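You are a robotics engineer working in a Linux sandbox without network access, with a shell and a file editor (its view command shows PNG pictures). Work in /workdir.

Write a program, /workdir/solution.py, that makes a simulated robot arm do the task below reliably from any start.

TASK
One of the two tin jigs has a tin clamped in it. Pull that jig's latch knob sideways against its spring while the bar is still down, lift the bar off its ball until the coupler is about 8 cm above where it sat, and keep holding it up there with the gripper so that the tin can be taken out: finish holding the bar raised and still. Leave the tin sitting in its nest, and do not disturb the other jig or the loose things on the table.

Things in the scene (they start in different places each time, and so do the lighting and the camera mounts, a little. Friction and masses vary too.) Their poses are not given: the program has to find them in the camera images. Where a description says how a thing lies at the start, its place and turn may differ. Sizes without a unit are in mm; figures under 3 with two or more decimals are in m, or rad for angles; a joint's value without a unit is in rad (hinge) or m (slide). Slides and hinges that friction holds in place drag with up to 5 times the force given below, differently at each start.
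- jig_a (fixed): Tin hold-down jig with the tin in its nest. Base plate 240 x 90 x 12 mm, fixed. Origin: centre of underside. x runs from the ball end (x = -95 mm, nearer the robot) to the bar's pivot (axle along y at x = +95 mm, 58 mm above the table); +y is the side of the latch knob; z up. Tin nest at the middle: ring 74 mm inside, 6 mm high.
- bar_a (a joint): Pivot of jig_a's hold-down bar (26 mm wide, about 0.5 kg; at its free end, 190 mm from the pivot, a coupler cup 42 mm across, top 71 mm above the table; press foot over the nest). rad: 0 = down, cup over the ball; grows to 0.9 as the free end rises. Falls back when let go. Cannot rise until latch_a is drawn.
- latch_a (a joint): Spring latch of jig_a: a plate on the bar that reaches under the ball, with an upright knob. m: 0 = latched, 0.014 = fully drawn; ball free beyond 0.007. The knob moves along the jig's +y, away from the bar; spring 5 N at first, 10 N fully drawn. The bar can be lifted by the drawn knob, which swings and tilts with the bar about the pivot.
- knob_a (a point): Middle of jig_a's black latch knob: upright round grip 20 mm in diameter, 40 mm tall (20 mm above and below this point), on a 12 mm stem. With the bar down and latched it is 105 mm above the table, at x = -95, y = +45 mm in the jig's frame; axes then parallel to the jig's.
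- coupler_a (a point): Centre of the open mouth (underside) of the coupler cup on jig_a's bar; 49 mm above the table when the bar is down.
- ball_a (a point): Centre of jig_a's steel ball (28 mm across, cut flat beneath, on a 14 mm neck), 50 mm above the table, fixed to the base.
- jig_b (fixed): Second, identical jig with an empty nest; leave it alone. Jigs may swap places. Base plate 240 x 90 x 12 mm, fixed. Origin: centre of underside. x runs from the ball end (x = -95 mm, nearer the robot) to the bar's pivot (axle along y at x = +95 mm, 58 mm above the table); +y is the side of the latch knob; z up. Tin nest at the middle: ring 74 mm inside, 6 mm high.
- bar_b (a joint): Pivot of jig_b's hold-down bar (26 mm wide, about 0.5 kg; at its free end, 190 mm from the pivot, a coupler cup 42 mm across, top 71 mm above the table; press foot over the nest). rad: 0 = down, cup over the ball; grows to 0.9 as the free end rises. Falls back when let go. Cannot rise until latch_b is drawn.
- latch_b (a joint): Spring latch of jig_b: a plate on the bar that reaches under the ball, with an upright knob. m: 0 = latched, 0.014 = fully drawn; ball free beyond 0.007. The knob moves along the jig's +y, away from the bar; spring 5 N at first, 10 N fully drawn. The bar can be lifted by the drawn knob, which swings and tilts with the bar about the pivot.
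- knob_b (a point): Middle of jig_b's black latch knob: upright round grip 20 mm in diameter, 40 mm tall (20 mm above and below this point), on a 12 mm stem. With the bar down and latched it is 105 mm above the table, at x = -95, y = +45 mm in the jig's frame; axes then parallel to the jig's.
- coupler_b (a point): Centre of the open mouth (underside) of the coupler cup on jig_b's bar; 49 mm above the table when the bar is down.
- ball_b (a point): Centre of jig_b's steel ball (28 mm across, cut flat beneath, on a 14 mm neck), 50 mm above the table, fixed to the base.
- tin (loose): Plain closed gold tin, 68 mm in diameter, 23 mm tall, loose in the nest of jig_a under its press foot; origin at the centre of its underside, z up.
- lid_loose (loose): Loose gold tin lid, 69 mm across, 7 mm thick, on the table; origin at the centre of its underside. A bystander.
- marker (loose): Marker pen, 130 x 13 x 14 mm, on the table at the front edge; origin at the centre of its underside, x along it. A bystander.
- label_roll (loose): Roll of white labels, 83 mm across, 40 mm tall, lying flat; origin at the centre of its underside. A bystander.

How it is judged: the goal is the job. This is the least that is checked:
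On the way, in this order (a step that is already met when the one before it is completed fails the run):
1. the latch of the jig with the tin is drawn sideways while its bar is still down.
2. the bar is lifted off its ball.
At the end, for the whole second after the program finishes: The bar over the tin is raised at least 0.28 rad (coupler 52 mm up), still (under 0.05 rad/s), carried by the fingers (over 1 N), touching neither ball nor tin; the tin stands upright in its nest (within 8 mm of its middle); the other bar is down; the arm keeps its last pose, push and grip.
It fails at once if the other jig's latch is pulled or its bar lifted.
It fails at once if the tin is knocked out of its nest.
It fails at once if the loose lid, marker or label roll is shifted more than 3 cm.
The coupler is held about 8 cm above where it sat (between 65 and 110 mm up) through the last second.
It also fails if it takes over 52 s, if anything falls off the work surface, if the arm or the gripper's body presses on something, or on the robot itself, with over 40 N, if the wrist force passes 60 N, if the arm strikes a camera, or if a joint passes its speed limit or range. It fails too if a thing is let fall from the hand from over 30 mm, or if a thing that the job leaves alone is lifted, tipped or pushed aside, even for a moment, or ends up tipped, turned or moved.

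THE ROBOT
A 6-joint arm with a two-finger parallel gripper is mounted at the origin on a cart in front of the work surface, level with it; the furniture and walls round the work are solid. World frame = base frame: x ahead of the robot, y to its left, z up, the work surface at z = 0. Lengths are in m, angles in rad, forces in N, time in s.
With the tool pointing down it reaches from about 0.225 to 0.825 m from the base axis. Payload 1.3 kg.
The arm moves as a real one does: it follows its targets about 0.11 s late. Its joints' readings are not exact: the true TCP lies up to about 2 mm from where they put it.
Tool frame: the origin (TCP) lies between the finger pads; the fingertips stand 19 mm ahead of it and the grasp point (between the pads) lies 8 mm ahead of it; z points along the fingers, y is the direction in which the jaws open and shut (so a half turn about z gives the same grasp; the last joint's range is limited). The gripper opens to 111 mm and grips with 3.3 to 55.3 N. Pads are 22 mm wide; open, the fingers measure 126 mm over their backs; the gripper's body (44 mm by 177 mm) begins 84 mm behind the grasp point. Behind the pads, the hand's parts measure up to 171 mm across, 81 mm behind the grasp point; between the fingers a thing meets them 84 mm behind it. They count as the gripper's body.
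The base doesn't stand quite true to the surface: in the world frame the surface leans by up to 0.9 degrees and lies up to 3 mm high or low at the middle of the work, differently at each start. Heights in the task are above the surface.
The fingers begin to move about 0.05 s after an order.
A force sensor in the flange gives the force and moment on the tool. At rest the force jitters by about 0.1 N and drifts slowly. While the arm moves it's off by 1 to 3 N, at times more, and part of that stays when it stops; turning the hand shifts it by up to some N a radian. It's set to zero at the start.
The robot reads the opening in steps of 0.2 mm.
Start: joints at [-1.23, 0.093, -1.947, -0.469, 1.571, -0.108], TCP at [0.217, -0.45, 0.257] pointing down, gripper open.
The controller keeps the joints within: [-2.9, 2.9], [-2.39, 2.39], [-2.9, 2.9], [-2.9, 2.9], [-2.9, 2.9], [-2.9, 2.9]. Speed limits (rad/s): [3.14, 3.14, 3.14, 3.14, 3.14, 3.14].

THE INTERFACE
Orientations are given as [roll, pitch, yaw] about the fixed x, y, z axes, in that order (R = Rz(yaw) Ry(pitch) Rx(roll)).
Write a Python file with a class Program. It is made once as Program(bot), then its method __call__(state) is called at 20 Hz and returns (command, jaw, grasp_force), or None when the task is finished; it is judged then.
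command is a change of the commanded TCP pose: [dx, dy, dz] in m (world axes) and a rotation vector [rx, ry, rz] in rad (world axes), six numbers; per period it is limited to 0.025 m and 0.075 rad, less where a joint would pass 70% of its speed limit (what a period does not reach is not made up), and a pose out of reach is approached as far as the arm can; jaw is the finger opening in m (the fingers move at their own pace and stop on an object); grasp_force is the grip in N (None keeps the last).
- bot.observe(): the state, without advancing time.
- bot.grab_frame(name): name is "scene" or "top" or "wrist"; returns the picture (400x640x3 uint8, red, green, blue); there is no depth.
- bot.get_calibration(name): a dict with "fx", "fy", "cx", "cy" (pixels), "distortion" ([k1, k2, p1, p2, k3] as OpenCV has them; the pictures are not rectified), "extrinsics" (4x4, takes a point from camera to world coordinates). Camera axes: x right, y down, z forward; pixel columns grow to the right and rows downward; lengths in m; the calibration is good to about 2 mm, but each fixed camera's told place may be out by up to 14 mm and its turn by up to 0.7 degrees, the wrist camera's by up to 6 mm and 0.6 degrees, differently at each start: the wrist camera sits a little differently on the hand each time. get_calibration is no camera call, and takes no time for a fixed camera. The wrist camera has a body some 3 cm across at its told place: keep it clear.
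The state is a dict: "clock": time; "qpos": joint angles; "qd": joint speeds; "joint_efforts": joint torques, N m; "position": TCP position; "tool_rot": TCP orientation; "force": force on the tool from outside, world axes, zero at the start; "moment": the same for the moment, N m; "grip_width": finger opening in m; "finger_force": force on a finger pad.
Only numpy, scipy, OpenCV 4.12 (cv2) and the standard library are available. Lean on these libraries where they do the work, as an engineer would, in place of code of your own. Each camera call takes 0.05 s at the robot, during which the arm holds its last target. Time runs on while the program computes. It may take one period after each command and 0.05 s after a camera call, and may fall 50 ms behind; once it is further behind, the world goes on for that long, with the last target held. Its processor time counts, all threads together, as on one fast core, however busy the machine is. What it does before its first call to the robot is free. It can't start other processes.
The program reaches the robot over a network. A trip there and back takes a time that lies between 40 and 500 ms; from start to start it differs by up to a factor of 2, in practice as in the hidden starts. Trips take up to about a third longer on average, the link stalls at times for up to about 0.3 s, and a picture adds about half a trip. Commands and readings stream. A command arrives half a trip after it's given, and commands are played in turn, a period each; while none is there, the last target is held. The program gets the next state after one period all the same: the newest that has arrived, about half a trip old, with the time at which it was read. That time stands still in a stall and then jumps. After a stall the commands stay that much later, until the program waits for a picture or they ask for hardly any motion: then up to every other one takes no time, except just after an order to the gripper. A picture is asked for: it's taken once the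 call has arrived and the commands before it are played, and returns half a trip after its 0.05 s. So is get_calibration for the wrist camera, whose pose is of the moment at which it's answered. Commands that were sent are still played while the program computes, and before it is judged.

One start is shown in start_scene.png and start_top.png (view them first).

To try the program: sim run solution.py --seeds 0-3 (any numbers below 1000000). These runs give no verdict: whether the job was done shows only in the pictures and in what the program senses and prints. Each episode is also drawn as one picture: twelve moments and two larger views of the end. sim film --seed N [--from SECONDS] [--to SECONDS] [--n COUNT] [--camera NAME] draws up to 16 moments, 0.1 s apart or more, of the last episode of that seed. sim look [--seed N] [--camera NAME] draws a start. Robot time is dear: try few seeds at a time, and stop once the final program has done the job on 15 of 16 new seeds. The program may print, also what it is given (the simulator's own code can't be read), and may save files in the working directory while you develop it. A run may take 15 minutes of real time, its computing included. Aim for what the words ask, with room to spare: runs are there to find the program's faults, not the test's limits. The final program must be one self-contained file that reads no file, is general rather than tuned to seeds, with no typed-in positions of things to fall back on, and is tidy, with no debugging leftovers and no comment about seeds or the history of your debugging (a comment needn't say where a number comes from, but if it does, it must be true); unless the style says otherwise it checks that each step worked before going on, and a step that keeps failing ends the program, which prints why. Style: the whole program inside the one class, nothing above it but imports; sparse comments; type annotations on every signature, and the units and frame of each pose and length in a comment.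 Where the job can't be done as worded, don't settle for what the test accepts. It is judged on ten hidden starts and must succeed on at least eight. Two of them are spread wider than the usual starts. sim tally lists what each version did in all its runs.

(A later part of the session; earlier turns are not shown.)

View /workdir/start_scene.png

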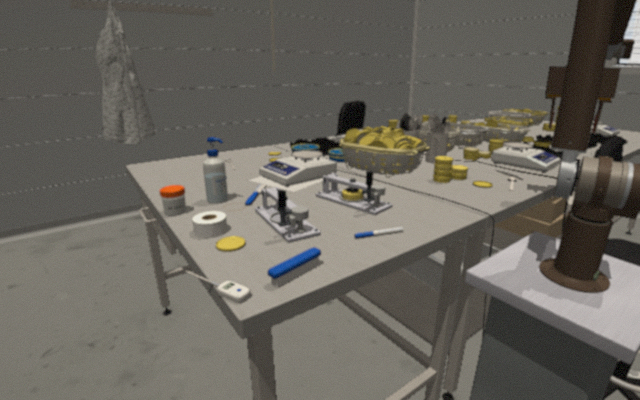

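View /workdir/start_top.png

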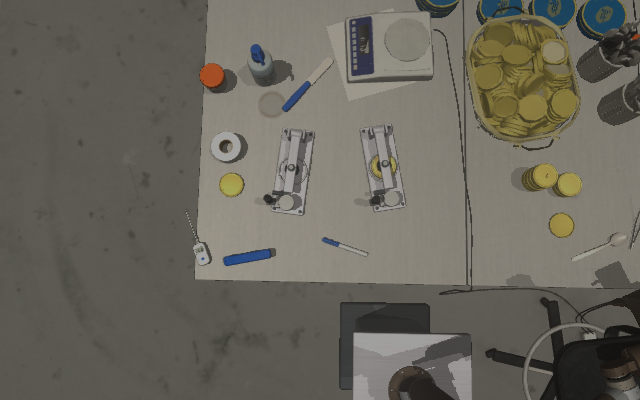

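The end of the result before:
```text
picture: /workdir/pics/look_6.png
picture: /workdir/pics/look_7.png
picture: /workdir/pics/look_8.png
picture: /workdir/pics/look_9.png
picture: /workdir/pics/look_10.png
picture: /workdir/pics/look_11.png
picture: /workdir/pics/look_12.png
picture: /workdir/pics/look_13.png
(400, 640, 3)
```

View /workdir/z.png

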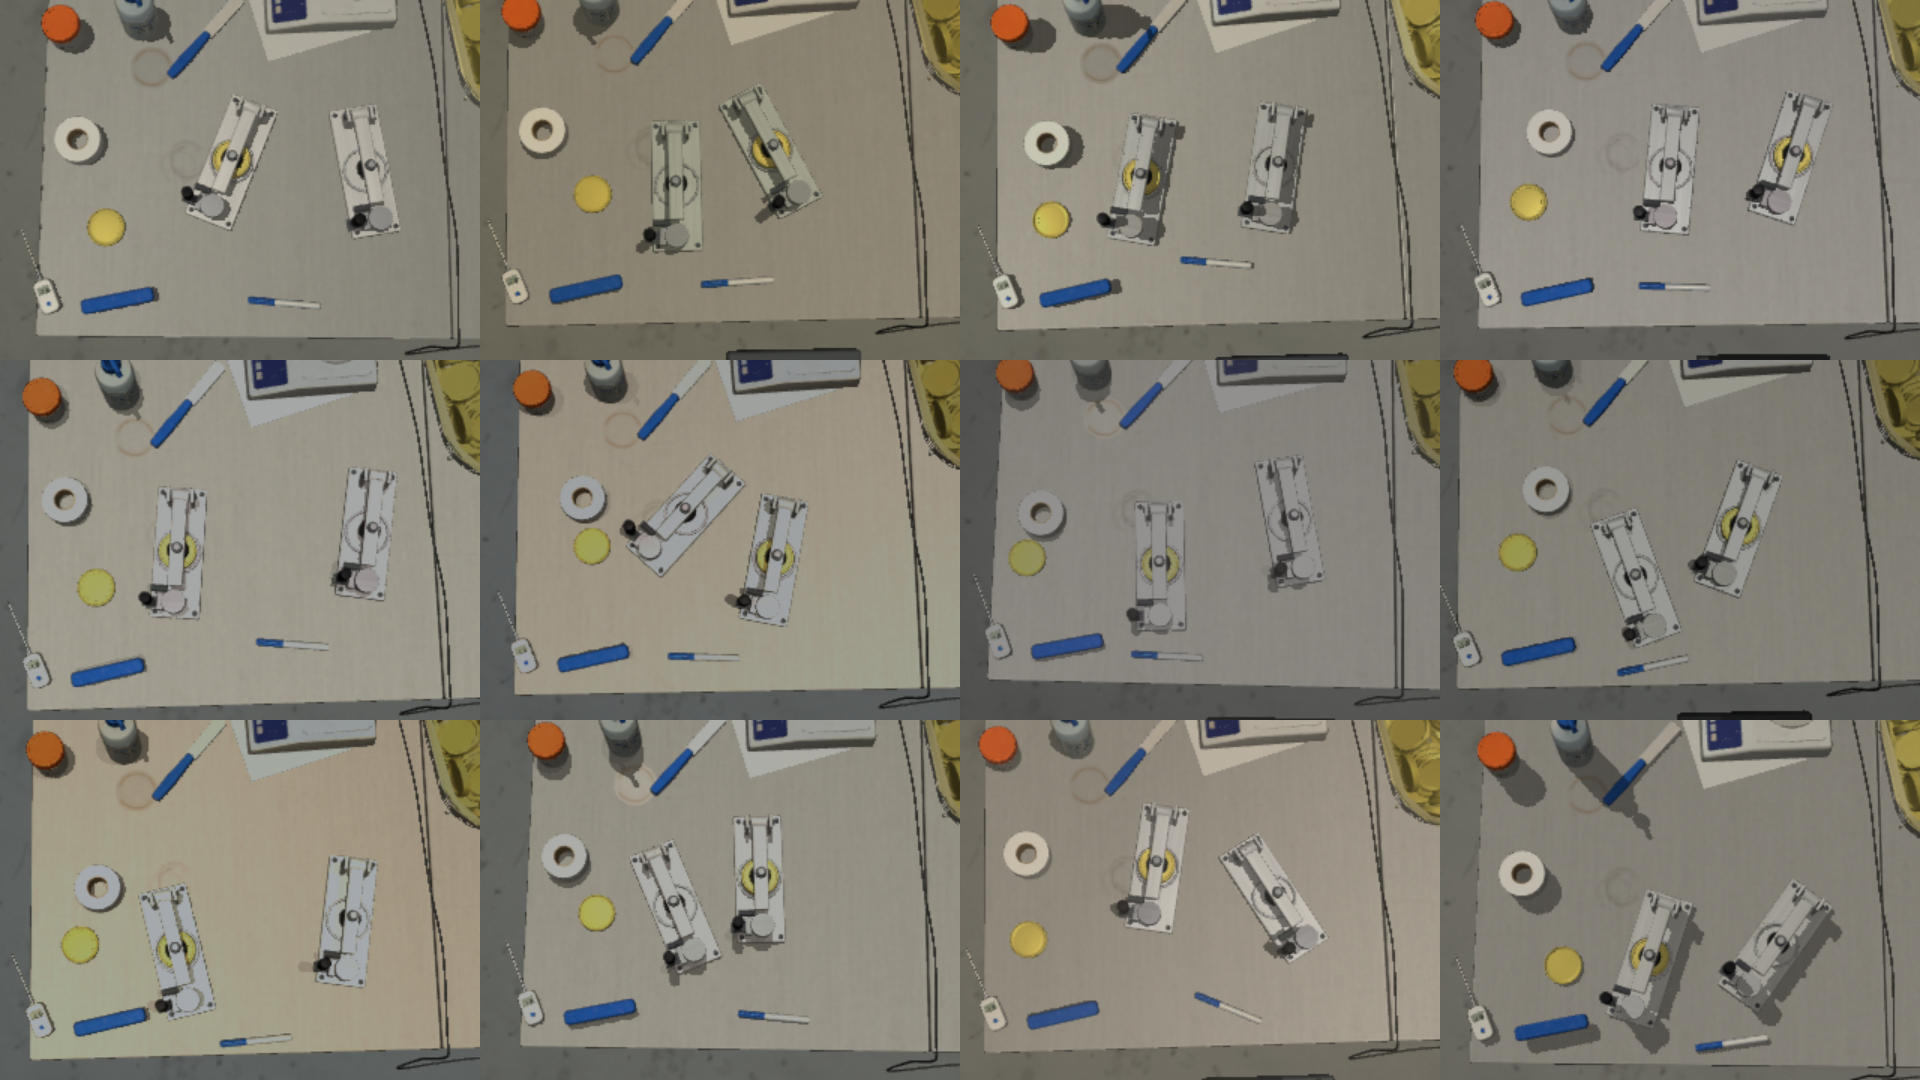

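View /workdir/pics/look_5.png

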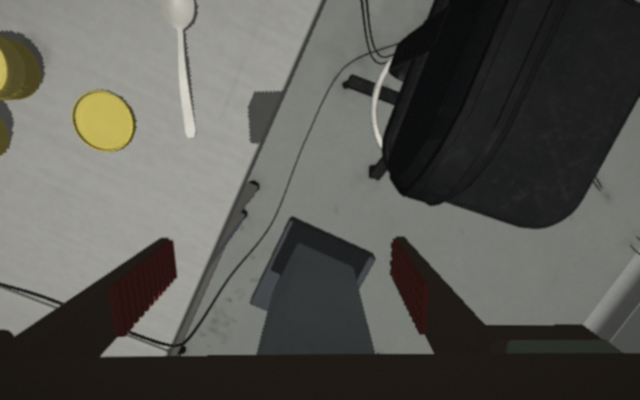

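```bash
cd /workdir; mkdir -p d; cat > probe.py <<'E'
import numpy as np, cv2, pickle, time
class Program:
    def __init__(s,bot):
        s.bot=bot; s.n=0
    def __call__(s,st):
        s.n+=1
        if s.n==1:
            print(st)
            out={}
            for c in ('top','scene','wrist'):
                k=s.bot.get_calibration(c); print(c,k,s.bot.observe()['clock'])
                out[c]=(s.bot.grab_frame(c),k); print(s.bot.observe()['clock'])
            out['st']=st
            pickle.dump(out,open('d/probe.pkl','wb'))
        print(st['clock'])
        if s.n>4: return None
        return np.zeros(6),0.11,None
E
sim run probe.py --seeds 0
```

```text
seed 0: ran (2.61 s)
  peaks (forces smoothed over 0.04 s; joint_speed as a share of its limit): {'wrist_N': 0.06, 'joint_speed': 0.0}
  printed:
    {'clock': 0.0, 'qpos': array([-1.22824735,  0.09280595, -1.94760328, -0.45937164,  1.57466759,
           -0.10764901]), 'qd': array([ 3.30819523e-04, -1.05619588e-03, -2.27969891e-04, -5.57745101e-04,
           -3.03904521e-03, -7.96216221e-05]), 'joint_efforts': array([-3.49186085e-02, -1.63869619e+01,  1.20725406e+01, -1.64272288e+00,
           -1.06170373e-03,  3.07290892e-03]), 'position': array([ 0.21757109, -0.44787858,  0.25576414]), 'tool_rot': array([-3.13664344,  0.00976604, -1.12059399]), 'force': array([0., 0., 0.]), 'moment': array([-7.59758902e-05, -1.06900505e-03,  6.46652271e-04]), 'finger_force': 0.0, 'grip_width': 0.1111}
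    top {'fx': 530.558179213762, 'fy': 530.558179213762, 'cx': 320.61942285050833, 'cy': 190.5655064173717, 'distortion': array([-0.00133154,  0.        ,  0.        ,  0.        ,  0.        ]), 'extrinsics': array([[-0.00304824, -0.99146129,  0.13036571,  0.35178876],
           [-0.99997072,  0.00393728,  0.00656244,  0.24830907],
           [-0.00701969, -0.13034189, -0.99144426,  1.45861429],
           [ 0.        ,  0.        ,  0.        ,  1.        ]])} 0.0
    0.2
    scene {'fx': 352.10013081324496, 'fy': 352.10013081324496, 'cx': 323.3935297142898, 'cy': 194.18610769858998, 'distortion': array([-0.06622738,  0.        ,  0.        ,  0.        ,  0.        ]), 'extrinsics': array([[-0.62103255, -0.22451981,  0.75093903, -0.19562327],
           [-0.78301953,  0.22005181, -0.5817711 ,  0.75224091],
           [-0.03462636, -0.94929872, -0.31246273,  0.37288326],
           [ 0.        ,  0.        ,  0.        ,  1.        ]])} 0.2
    0.5083
    wrist {'fx': 335.04261534799093, 'fy': 335.04261534799093, 'cx': 318.15458639431034, 'cy': 199.84649257924463, 'distortion': array([0.01132307, 0.        , 0.        , 0.        , 0.        ]), 'extrinsics': array([[-0.90068878, -0.42226656, -0.10222857,  0.22975143],
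           [-0.43444146,  0.87291048,  0.2220088 , -0.51723003],
           [-0.0045105 ,  0.24437316, -0.96967078,  0.40149179],
           [ 0.        ,  0.        ,  0.        ,  1.        ]])} 0.6667
    0.9667
    0.0
    1.0
    1.05
    1.0917
    1.1583
seed 0 drawn, picture: /workdir/pics/film_1_0.png
1 run
```

```bash
cd /workdir; for s in 12 13 14 15 16 17 18 19 20 21 22 23; do sim look --seed $s --camera top >/dev/null; done; cat > t1.py <<'E'
import numpy as np, cv2, pickle, time, glob
from scipy.spatial.transform import Rotation as Rot
P=pickle.load(open('d/probe.pkl','rb')); cal=P['top'][1]
def project(cal,pts):
    T=np.linalg.inv(cal['extrinsics']); c=pts@T[:3,:3].T+T[:3,3]
    n=c[...,:2]/c[...,2:]; r2=(n**2).sum(-1,keepdims=True); n=n*(1+cal['distortion'][0]*r2)
    return n*[cal['fx'],cal['fy']]+[cal['cx'],cal['cy']]
def find(img,cal):
    s=0.002
    X,Y=np.meshgrid(np.arange(0.2,1.0,s),np.arange(-0.6,0.7,s),indexing='ij')
    def ortho(z):
        uv=project(cal,np.dstack([X,Y,np.full_like(X,z)])).astype(np.float32)
        return cv2.remap(img.astype(np.float32),uv,None,cv2.INTER_LINEAR,borderMode=cv2.BORDER_REPLICATE)
    a=ortho(0.035); white=np.median(a.reshape(-1,3),0); a=a/white
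    g=(np.minimum(a[...,0],a[...,1])-a[...,2])/(a.max(-1)+0.1)
    gold=np.clip((g-0.08)/0.15,0,1).astype(np.float32)
    dark=np.clip((0.6-(ortho(0.115)/white).max(-1))/0.3,0,1).astype(np.float32)
    u,v=np.meshgrid(*[np.arange(-60,61)*s]*2,indexing='ij')
    best=np.zeros(X.shape);by=np.zeros(X.shape)
    mean=lambda im,m: cv2.filter2D(im,-1,(m/m.sum()).astype(np.float32))
    r=np.hypot(u,v)
    clear=1-mean(gold,(r>0.045)&(r<0.065))
    for yaw in np.radians(np.arange(-90,91,4)):
        x=u*np.cos(yaw)+v*np.sin(yaw);y=-u*np.sin(yaw)+v*np.cos(yaw)
        sc=np.clip(mean(gold,(r<0.033)&(r>0.02)&(abs(y)>0.016))-mean(gold,(r<0.033)&(abs(y)<0.009)),0,1)*clear*mean(dark,np.hypot(x+0.095,y-0.045)<0.009)
        by[sc>best]=yaw;best=np.maximum(best,sc)
    i=np.unravel_index(best.argmax(),best.shape)
    second=best[np.hypot(X-X[i],Y-Y[i])>0.04].max()
    return X[i],Y[i],by[i],best[i],second
if __name__=='__main__':
  out=[]
  for i in [1,2,3,4]+list(range(6,26)):
    im=cv2.imread(f'pics/look_{i}.png');t=time.time();x,y,w,b,s2=find(im[...,::-1],cal)
    print(i,np.round([x,y,w,b,s2,time.time()-t],3))
    R=Rot.from_euler('z',w).as_matrix()
    uv=project(cal,np.array([[-.12,-.045,.012],[.12,-.045,.012],[.12,.045,.012],[-.12,.045,.012]])@R.T+[x,y,0])
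    cv2.polylines(im,[np.int32(uv*16)],True,(0,0,255),1,cv2.LINE_AA,4);out.append(im[60:300,170:490])
  cv2.imwrite('z.png',np.vstack([np.hstack(out[i:i+6]) for i in range(0,24,6)]))
E
python3 t1.py
```

View /workdir/z.png

```text
1 [ 0.606  0.25  -0.314  0.951  0.269  1.803]
2 [0.624 0.136 0.454 0.919 0.278 1.804]
3 [ 0.576  0.34  -0.105  0.947  0.312  1.797]
4 [ 0.614  0.028 -0.314  0.896  0.295  1.817]
6 [ 0.55   0.346 -0.035  0.978  0.338  1.823]
7 [ 0.538  0.134 -0.175  0.942  0.313  1.791]
8 [0.526 0.306 0.035 0.689 0.23  1.679]
9 [ 0.594  0.124 -0.314  0.99   0.302  1.634]
10 [0.48  0.348 0.314 0.848 0.275 1.64 ]
11 [0.612 0.16  0.035 0.968 0.257 1.66 ]
12 [ 0.634  0.312 -0.105  0.805  0.282  1.754]
13 [ 0.468  0.288 -0.314  0.98   0.333  1.733]
14 [ 0.622  0.062 -0.175  0.985  0.293  1.704]
15 [ 0.606  0.09  -0.035  0.56   0.208  1.724]
16 [0.518 0.148 0.524 0.933 0.341 1.675]
17 [ 0.512  0.29  -0.384  0.522  0.317  1.712]
18 [0.622 0.084 0.244 0.964 0.277 1.697]
19 [0.578 0.334 0.175 0.772 0.202 1.664]
20 [ 0.604  0.032 -0.524  0.976  0.263  1.682]
21 [ 0.576  0.098 -0.524  0.883  0.236  1.661]
22 [0.618 0.092 0.244 0.911 0.231 1.637]
23 [ 0.538  0.418 -0.314  0.678  0.332  1.655]
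24 [0.568 0.044 0.105 0.891 0.234 1.652]
25 [ 0.596  0.264 -0.384  0.92   0.301  1.604]
```

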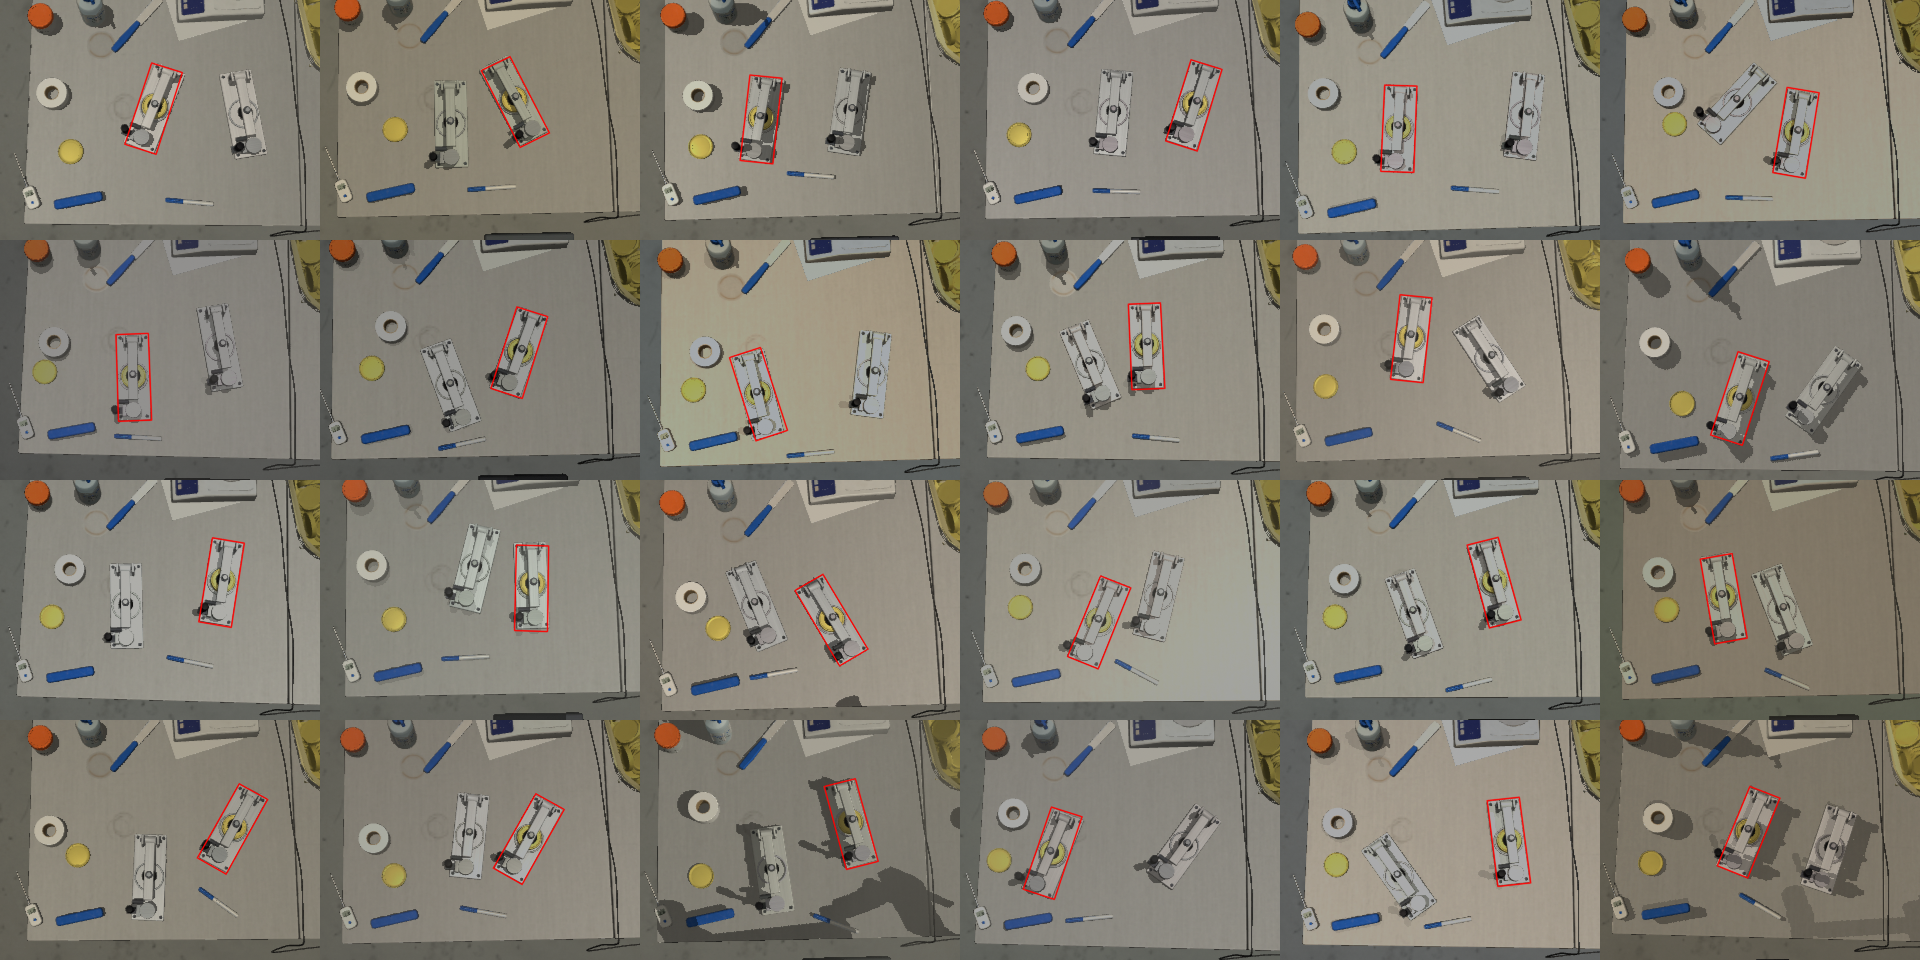

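```bash
cd /workdir; cat > probe2.py <<'E'
import numpy as np, cv2, pickle, time
from scipy.spatial.transform import Rotation as Rot
E
sed -n '/^def project/,/^if __name__/p' t1.py | head -n -1 >> probe2.py; cat >> probe2.py <<'E'
class Program:
    def __init__(s,bot):
        s.bot=bot; s.g=s.run()
    def __call__(s,st):
        s.st=st
        return next(s.g,None)
    def move(s,p,R):
        d=p-s.p; w=(R*s.R.inv()).as_rotvec()
        n=int(max(np.linalg.norm(d)/0.3,np.linalg.norm(w)/0.8,0.4)*1.5*20)
        t=np.linspace(0,1,n+1);t=np.diff(t*t*(3-2*t))
        for k in t: yield np.r_[d*k,w*k],0.07,None
        s.p,s.R=p,R
        for k in range(12): yield np.zeros(6),0.07,None
    def run(s):
        s.p=s.st['position'].copy(); s.R=Rot.from_euler('xyz',s.st['tool_rot'])
        cal=s.bot.get_calibration('top');im=s.bot.grab_frame('top')
        x,y,w,b,_=find(im,cal); print(x,y,w,b)
        out=dict(top=(im,cal),guess=(x,y,w),views=[])
        J=Rot.from_euler('z',w)
        for p,a in [((-.04,0,.19),0),((-.04,-.01,.19),-1.0),((-.04,.03,.19),1.0),((-.095,.045,.18),0)]:
            yield from s.move(J.apply(p)+[x,y,0],Rot.from_euler('xyz',[np.pi,0,w+a]))
            im=s.bot.grab_frame('wrist');cal=s.bot.get_calibration('wrist');st=s.bot.observe()
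            print(st['clock'],st['position']-s.p,(Rot.from_euler('xyz',st['tool_rot'])*s.R.inv()).as_rotvec(),st['force'],st['qpos'])
            out['views'].append((im,cal,st))
        pickle.dump(out,open(f'd/v_{x:.3f}_{y:.3f}.pkl','wb'))
E
sim run probe2.py --seeds 0,20,15 || sim run probe2.py --seeds 0-2; python3 -c "
import cv2,numpy as np,pickle,glob
cv2.imwrite('z.png',np.hstack([np.vstack([v[0][...,::-1] for v in pickle.load(open(f,'rb'))['views']]) for f in sorted(glob.glob('d/v_*'))]))"
```

View /workdir/z.png

```text
seed 0: ran (18.97 s, 1.72 s of it while the program computed)
  peaks (forces smoothed over 0.04 s; joint_speed as a share of its limit): {'wrist_N': 0.97, 'joint_speed': 0.28}
  printed:
    0.6060000000000003 0.2500000000000008 -0.3141592653589793 0.9514040350914001
    6.95 [-0.00069086 -0.00246554  0.00173501] [-0.00757867 -0.00772331 -0.00120595] [-5.79053847 -0.88463402 -0.06907478] [ 0.34665875  0.44743056 -1.68760637 -0.56892383  1.56104165  0.66200113]
    9.9083 [-0.00054644 -0.00269702  0.0018114 ] [-0.01075679  0.00233188 -0.0018939 ] [ 1.23430344 -0.47529638 -0.17399132] [ 0.33327786  0.43566415 -1.70056971 -0.55970589  1.56139976  1.64935798]
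    14.6833 [-0.00068976 -0.00250674  0.00170003] [ 0.002298   -0.01065495 -0.00095898] [-8.87230152 -7.18023754 -0.11312119] [ 0.38099515  0.48901779 -1.62264321 -0.55160924  1.56896245 -0.30389645]
    17.6 [-0.00067078 -0.00248363  0.00177426] [-0.00755376 -0.00774669 -0.0017094 ] [-5.48327211 -1.4621905  -0.5539893 ] [ 0.46005834  0.44878336 -1.72011133 -0.60167713  1.56058539  0.77590875]
seed 20: ran (17.94 s, 1.7 s of it while the program computed)
  peaks (forces smoothed over 0.04 s; joint_speed as a share of its limit): {'wrist_N': 1.06, 'joint_speed': 0.26}
  printed:
    0.5980000000000003 0.0480000000000006 0.24434609527920614 0.9149842858314514
    5.9167 [-0.00010526 -0.00577761  0.00175754] [-0.01118473 -0.01043813 -0.00324351] [-4.33140252 -5.17894214 -0.40192211] [-0.0339054   0.31413851 -1.89748926 -0.65162557  1.55995456 -0.27506644]
    8.8 [-0.00016962 -0.00241044  0.00148226] [-0.01015671 -0.0033552  -0.00068416] [-2.07255031 -0.3660354  -0.17093373] [-0.04538079  0.31993417 -1.88584916 -0.63879622  1.560801    0.71093824]
    13.65 [-0.00022025 -0.00232195  0.00171395] [ 7.68439045e-03 -7.39921963e-03 -6.28084257e-05] [-1.61909693 -9.66818711 -0.1569775 ] [ 0.01785981  0.30470232 -1.90950048 -0.65094213  1.57834704 -1.22639503]
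    16.5583 [-0.0001417  -0.00233229  0.00205581] [-0.00222738 -0.01129145 -0.00064545] [-3.71209761 -5.15051183  0.27854887] [ 0.02656634  0.20323675 -2.09012383 -0.73379176  1.56826623 -0.2171485 ]
seed 15: ran (19.16 s, 1.71 s of it while the program computed)
  peaks (forces smoothed over 0.04 s; joint_speed as a share of its limit): {'wrist_N': 4.52, 'joint_speed': 0.3}
  printed:
    0.4980000000000003 0.2900000000000008 -0.3141592653589793 0.5267131924629211
    7.0583 [-0.00144027 -0.00512625  0.01011823] [-0.01590226 -0.02324045 -0.00481874] [-1.97876872  0.30006412 -0.3195571 ] [ 0.48610495  0.2731302  -1.92718475 -0.64258019  1.54584779  0.80492032]
    9.975 [-0.00139017 -0.00502295  0.0102473 ] [-0.02805464  0.00057487 -0.00450774] [ 0.06750034  0.08365013 -0.56900806] [ 0.47315593  0.26182725 -1.92723122 -0.60490763  1.54611668  1.79198803]
    14.8167 [-0.0015754  -0.00494355  0.01009734] [ 0.01093412 -0.02591421 -0.00375787] [-3.26820639 -1.59152429 -0.36595231] [ 0.5155545   0.31908712 -1.86978352 -0.6460048   1.56748101 -0.16657442]
    17.7667 [-0.00149942 -0.00492191  0.0101936 ] [-0.01571738 -0.02352324 -0.00471862] [-1.69410668  0.16010983 -0.59458152] [ 0.61707803  0.29956784 -1.92435102 -0.66315245  1.54434257  0.93582355]
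seed 0 drawn, picture: /workdir/pics/film_4_0.png
seed 15 drawn, picture: /workdir/pics/film_4_15.png
seed 20 drawn, picture: /workdir/pics/film_4_20.png
3 run
```

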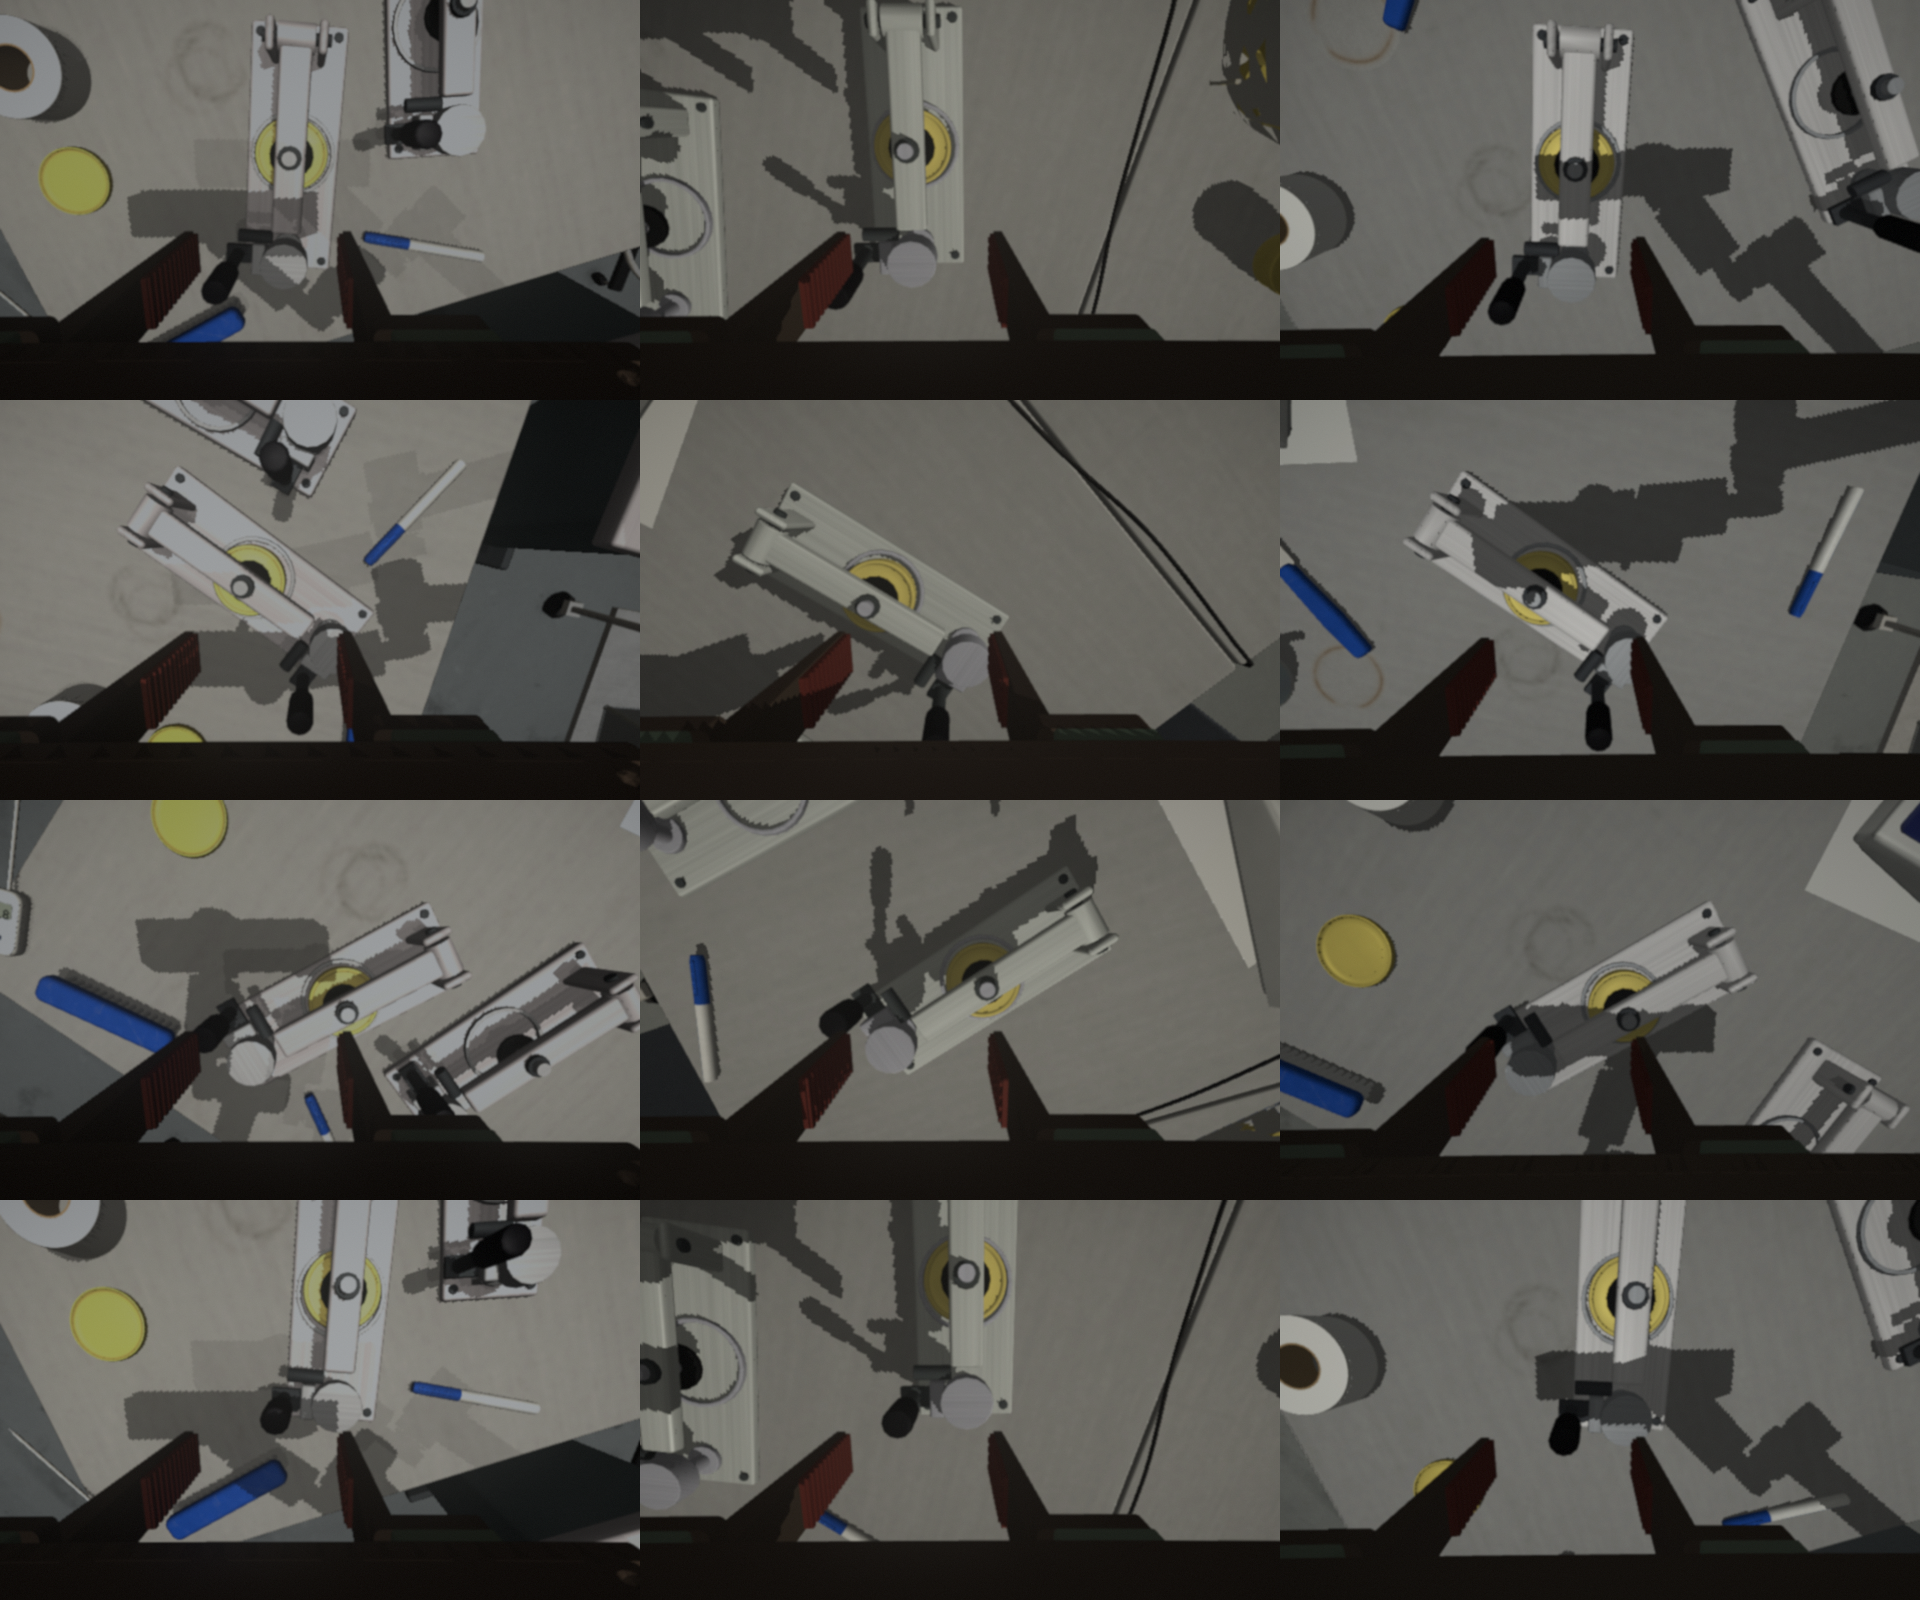

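```bash
cd /workdir; python3 -c "
import cv2,numpy as np,pickle,glob
fs=sorted(glob.glob('d/v_*'));print(fs)
V=[pickle.load(open(f,'rb'))['views'] for f in fs]
g=lambda a:np.uint8(255*(a[...,::-1]/200.).clip(0,1)**0.7)
a=np.hstack([g(v[0][0][0:340,170:380]) for v in V])
cv2.imwrite('z.png',cv2.resize(a,None,fx=3.2,fy=3.2,interpolation=cv2.INTER_CUBIC))
a=np.vstack([np.hstack([g(v[k][0][120:360,170:400]) for v in V]) for k in (1,3)])
cv2.imwrite('z2.png',cv2.resize(a,None,fx=2.8,fy=2.8,interpolation=cv2.INTER_CUBIC))
from scipy.spatial.transform import Rotation as Rot
np.set_printoptions(precision=4,suppress=True)
for v in V:
  for im,c,st in v:
    T=np.eye(4);T[:3,:3]=Rot.from_euler('xyz',st['tool_rot']).as_matrix();T[:3,3]=st['position']
    X=np.linalg.inv(T)@c['extrinsics'];print(X[:3,3],Rot.from_matrix(X[:3,:3]).as_euler('xyz'),c['fx'],c['cx'],c['cy'],c['distortion'])
"
```

View /workdir/z.png

View /workdir/z2.png

```text
['d/v_0.498_0.290.pkl', 'd/v_0.598_0.048.pkl', 'd/v_0.606_0.250.pkl']
[ 0.0662  0.0185 -0.1463] [-0.2375  0.0003  1.5715] 335.04261534799093 318.15458639431034 199.84649257924463 [0.0113 0.     0.     0.     0.    ]
[ 0.0662  0.0185 -0.1463] [-0.2375  0.0003  1.5714] 335.04261534799093 318.15458639431034 199.84649257924463 [0.0113 0.     0.     0.     0.    ]
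[ 0.0662  0.0184 -0.1463] [-0.2375  0.0003  1.5714] 335.04261534799093 318.15458639431034 199.84649257924463 [0.0113 0.     0.     0.     0.    ]
[ 0.0662  0.0184 -0.1463] [-0.2375  0.0003  1.5714] 335.04261534799093 318.15458639431034 199.84649257924463 [0.0113 0.     0.     0.     0.    ]
[ 0.0662  0.0184 -0.1463] [-0.2376  0.0006  1.5714] 335.04261534799093 318.15458639431034 199.84649257924463 [0.0113 0.     0.     0.     0.    ]
[ 0.0662  0.0185 -0.1463] [-0.2375  0.0003  1.5715] 335.04261534799093 318.15458639431034 199.84649257924463 [0.0113 0.     0.     0.     0.    ]
[ 0.0662  0.0184 -0.1463] [-0.2375  0.0003  1.5714] 335.04261534799093 318.15458639431034 199.84649257924463 [0.0113 0.     0.     0.     0.    ]
[ 0.0662  0.0185 -0.1462] [-0.2376  0.0003  1.5714] 335.04261534799093 318.15458639431034 199.84649257924463 [0.0113 0.     0.     0.     0.    ]
[ 0.0662  0.0184 -0.1463] [-0.2375  0.0003  1.5714] 335.04261534799093 318.15458639431034 199.84649257924463 [0.0113 0.     0.     0.     0.    ]
[ 0.0662  0.0185 -0.1462] [-0.2375  0.0004  1.5714] 335.04261534799093 318.15458639431034 199.84649257924463 [0.0113 0.     0.     0.     0.    ]
[ 0.0662  0.0185 -0.1463] [-0.2375  0.0003  1.5714] 335.04261534799093 318.15458639431034 199.84649257924463 [0.0113 0.     0.     0.     0.    ]
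[ 0.0662  0.0185 -0.1462] [-0.2375  0.0004  1.5715] 335.04261534799093 318.15458639431034 199.84649257924463 [0.0113 0.     0.     0.     0.    ]
```

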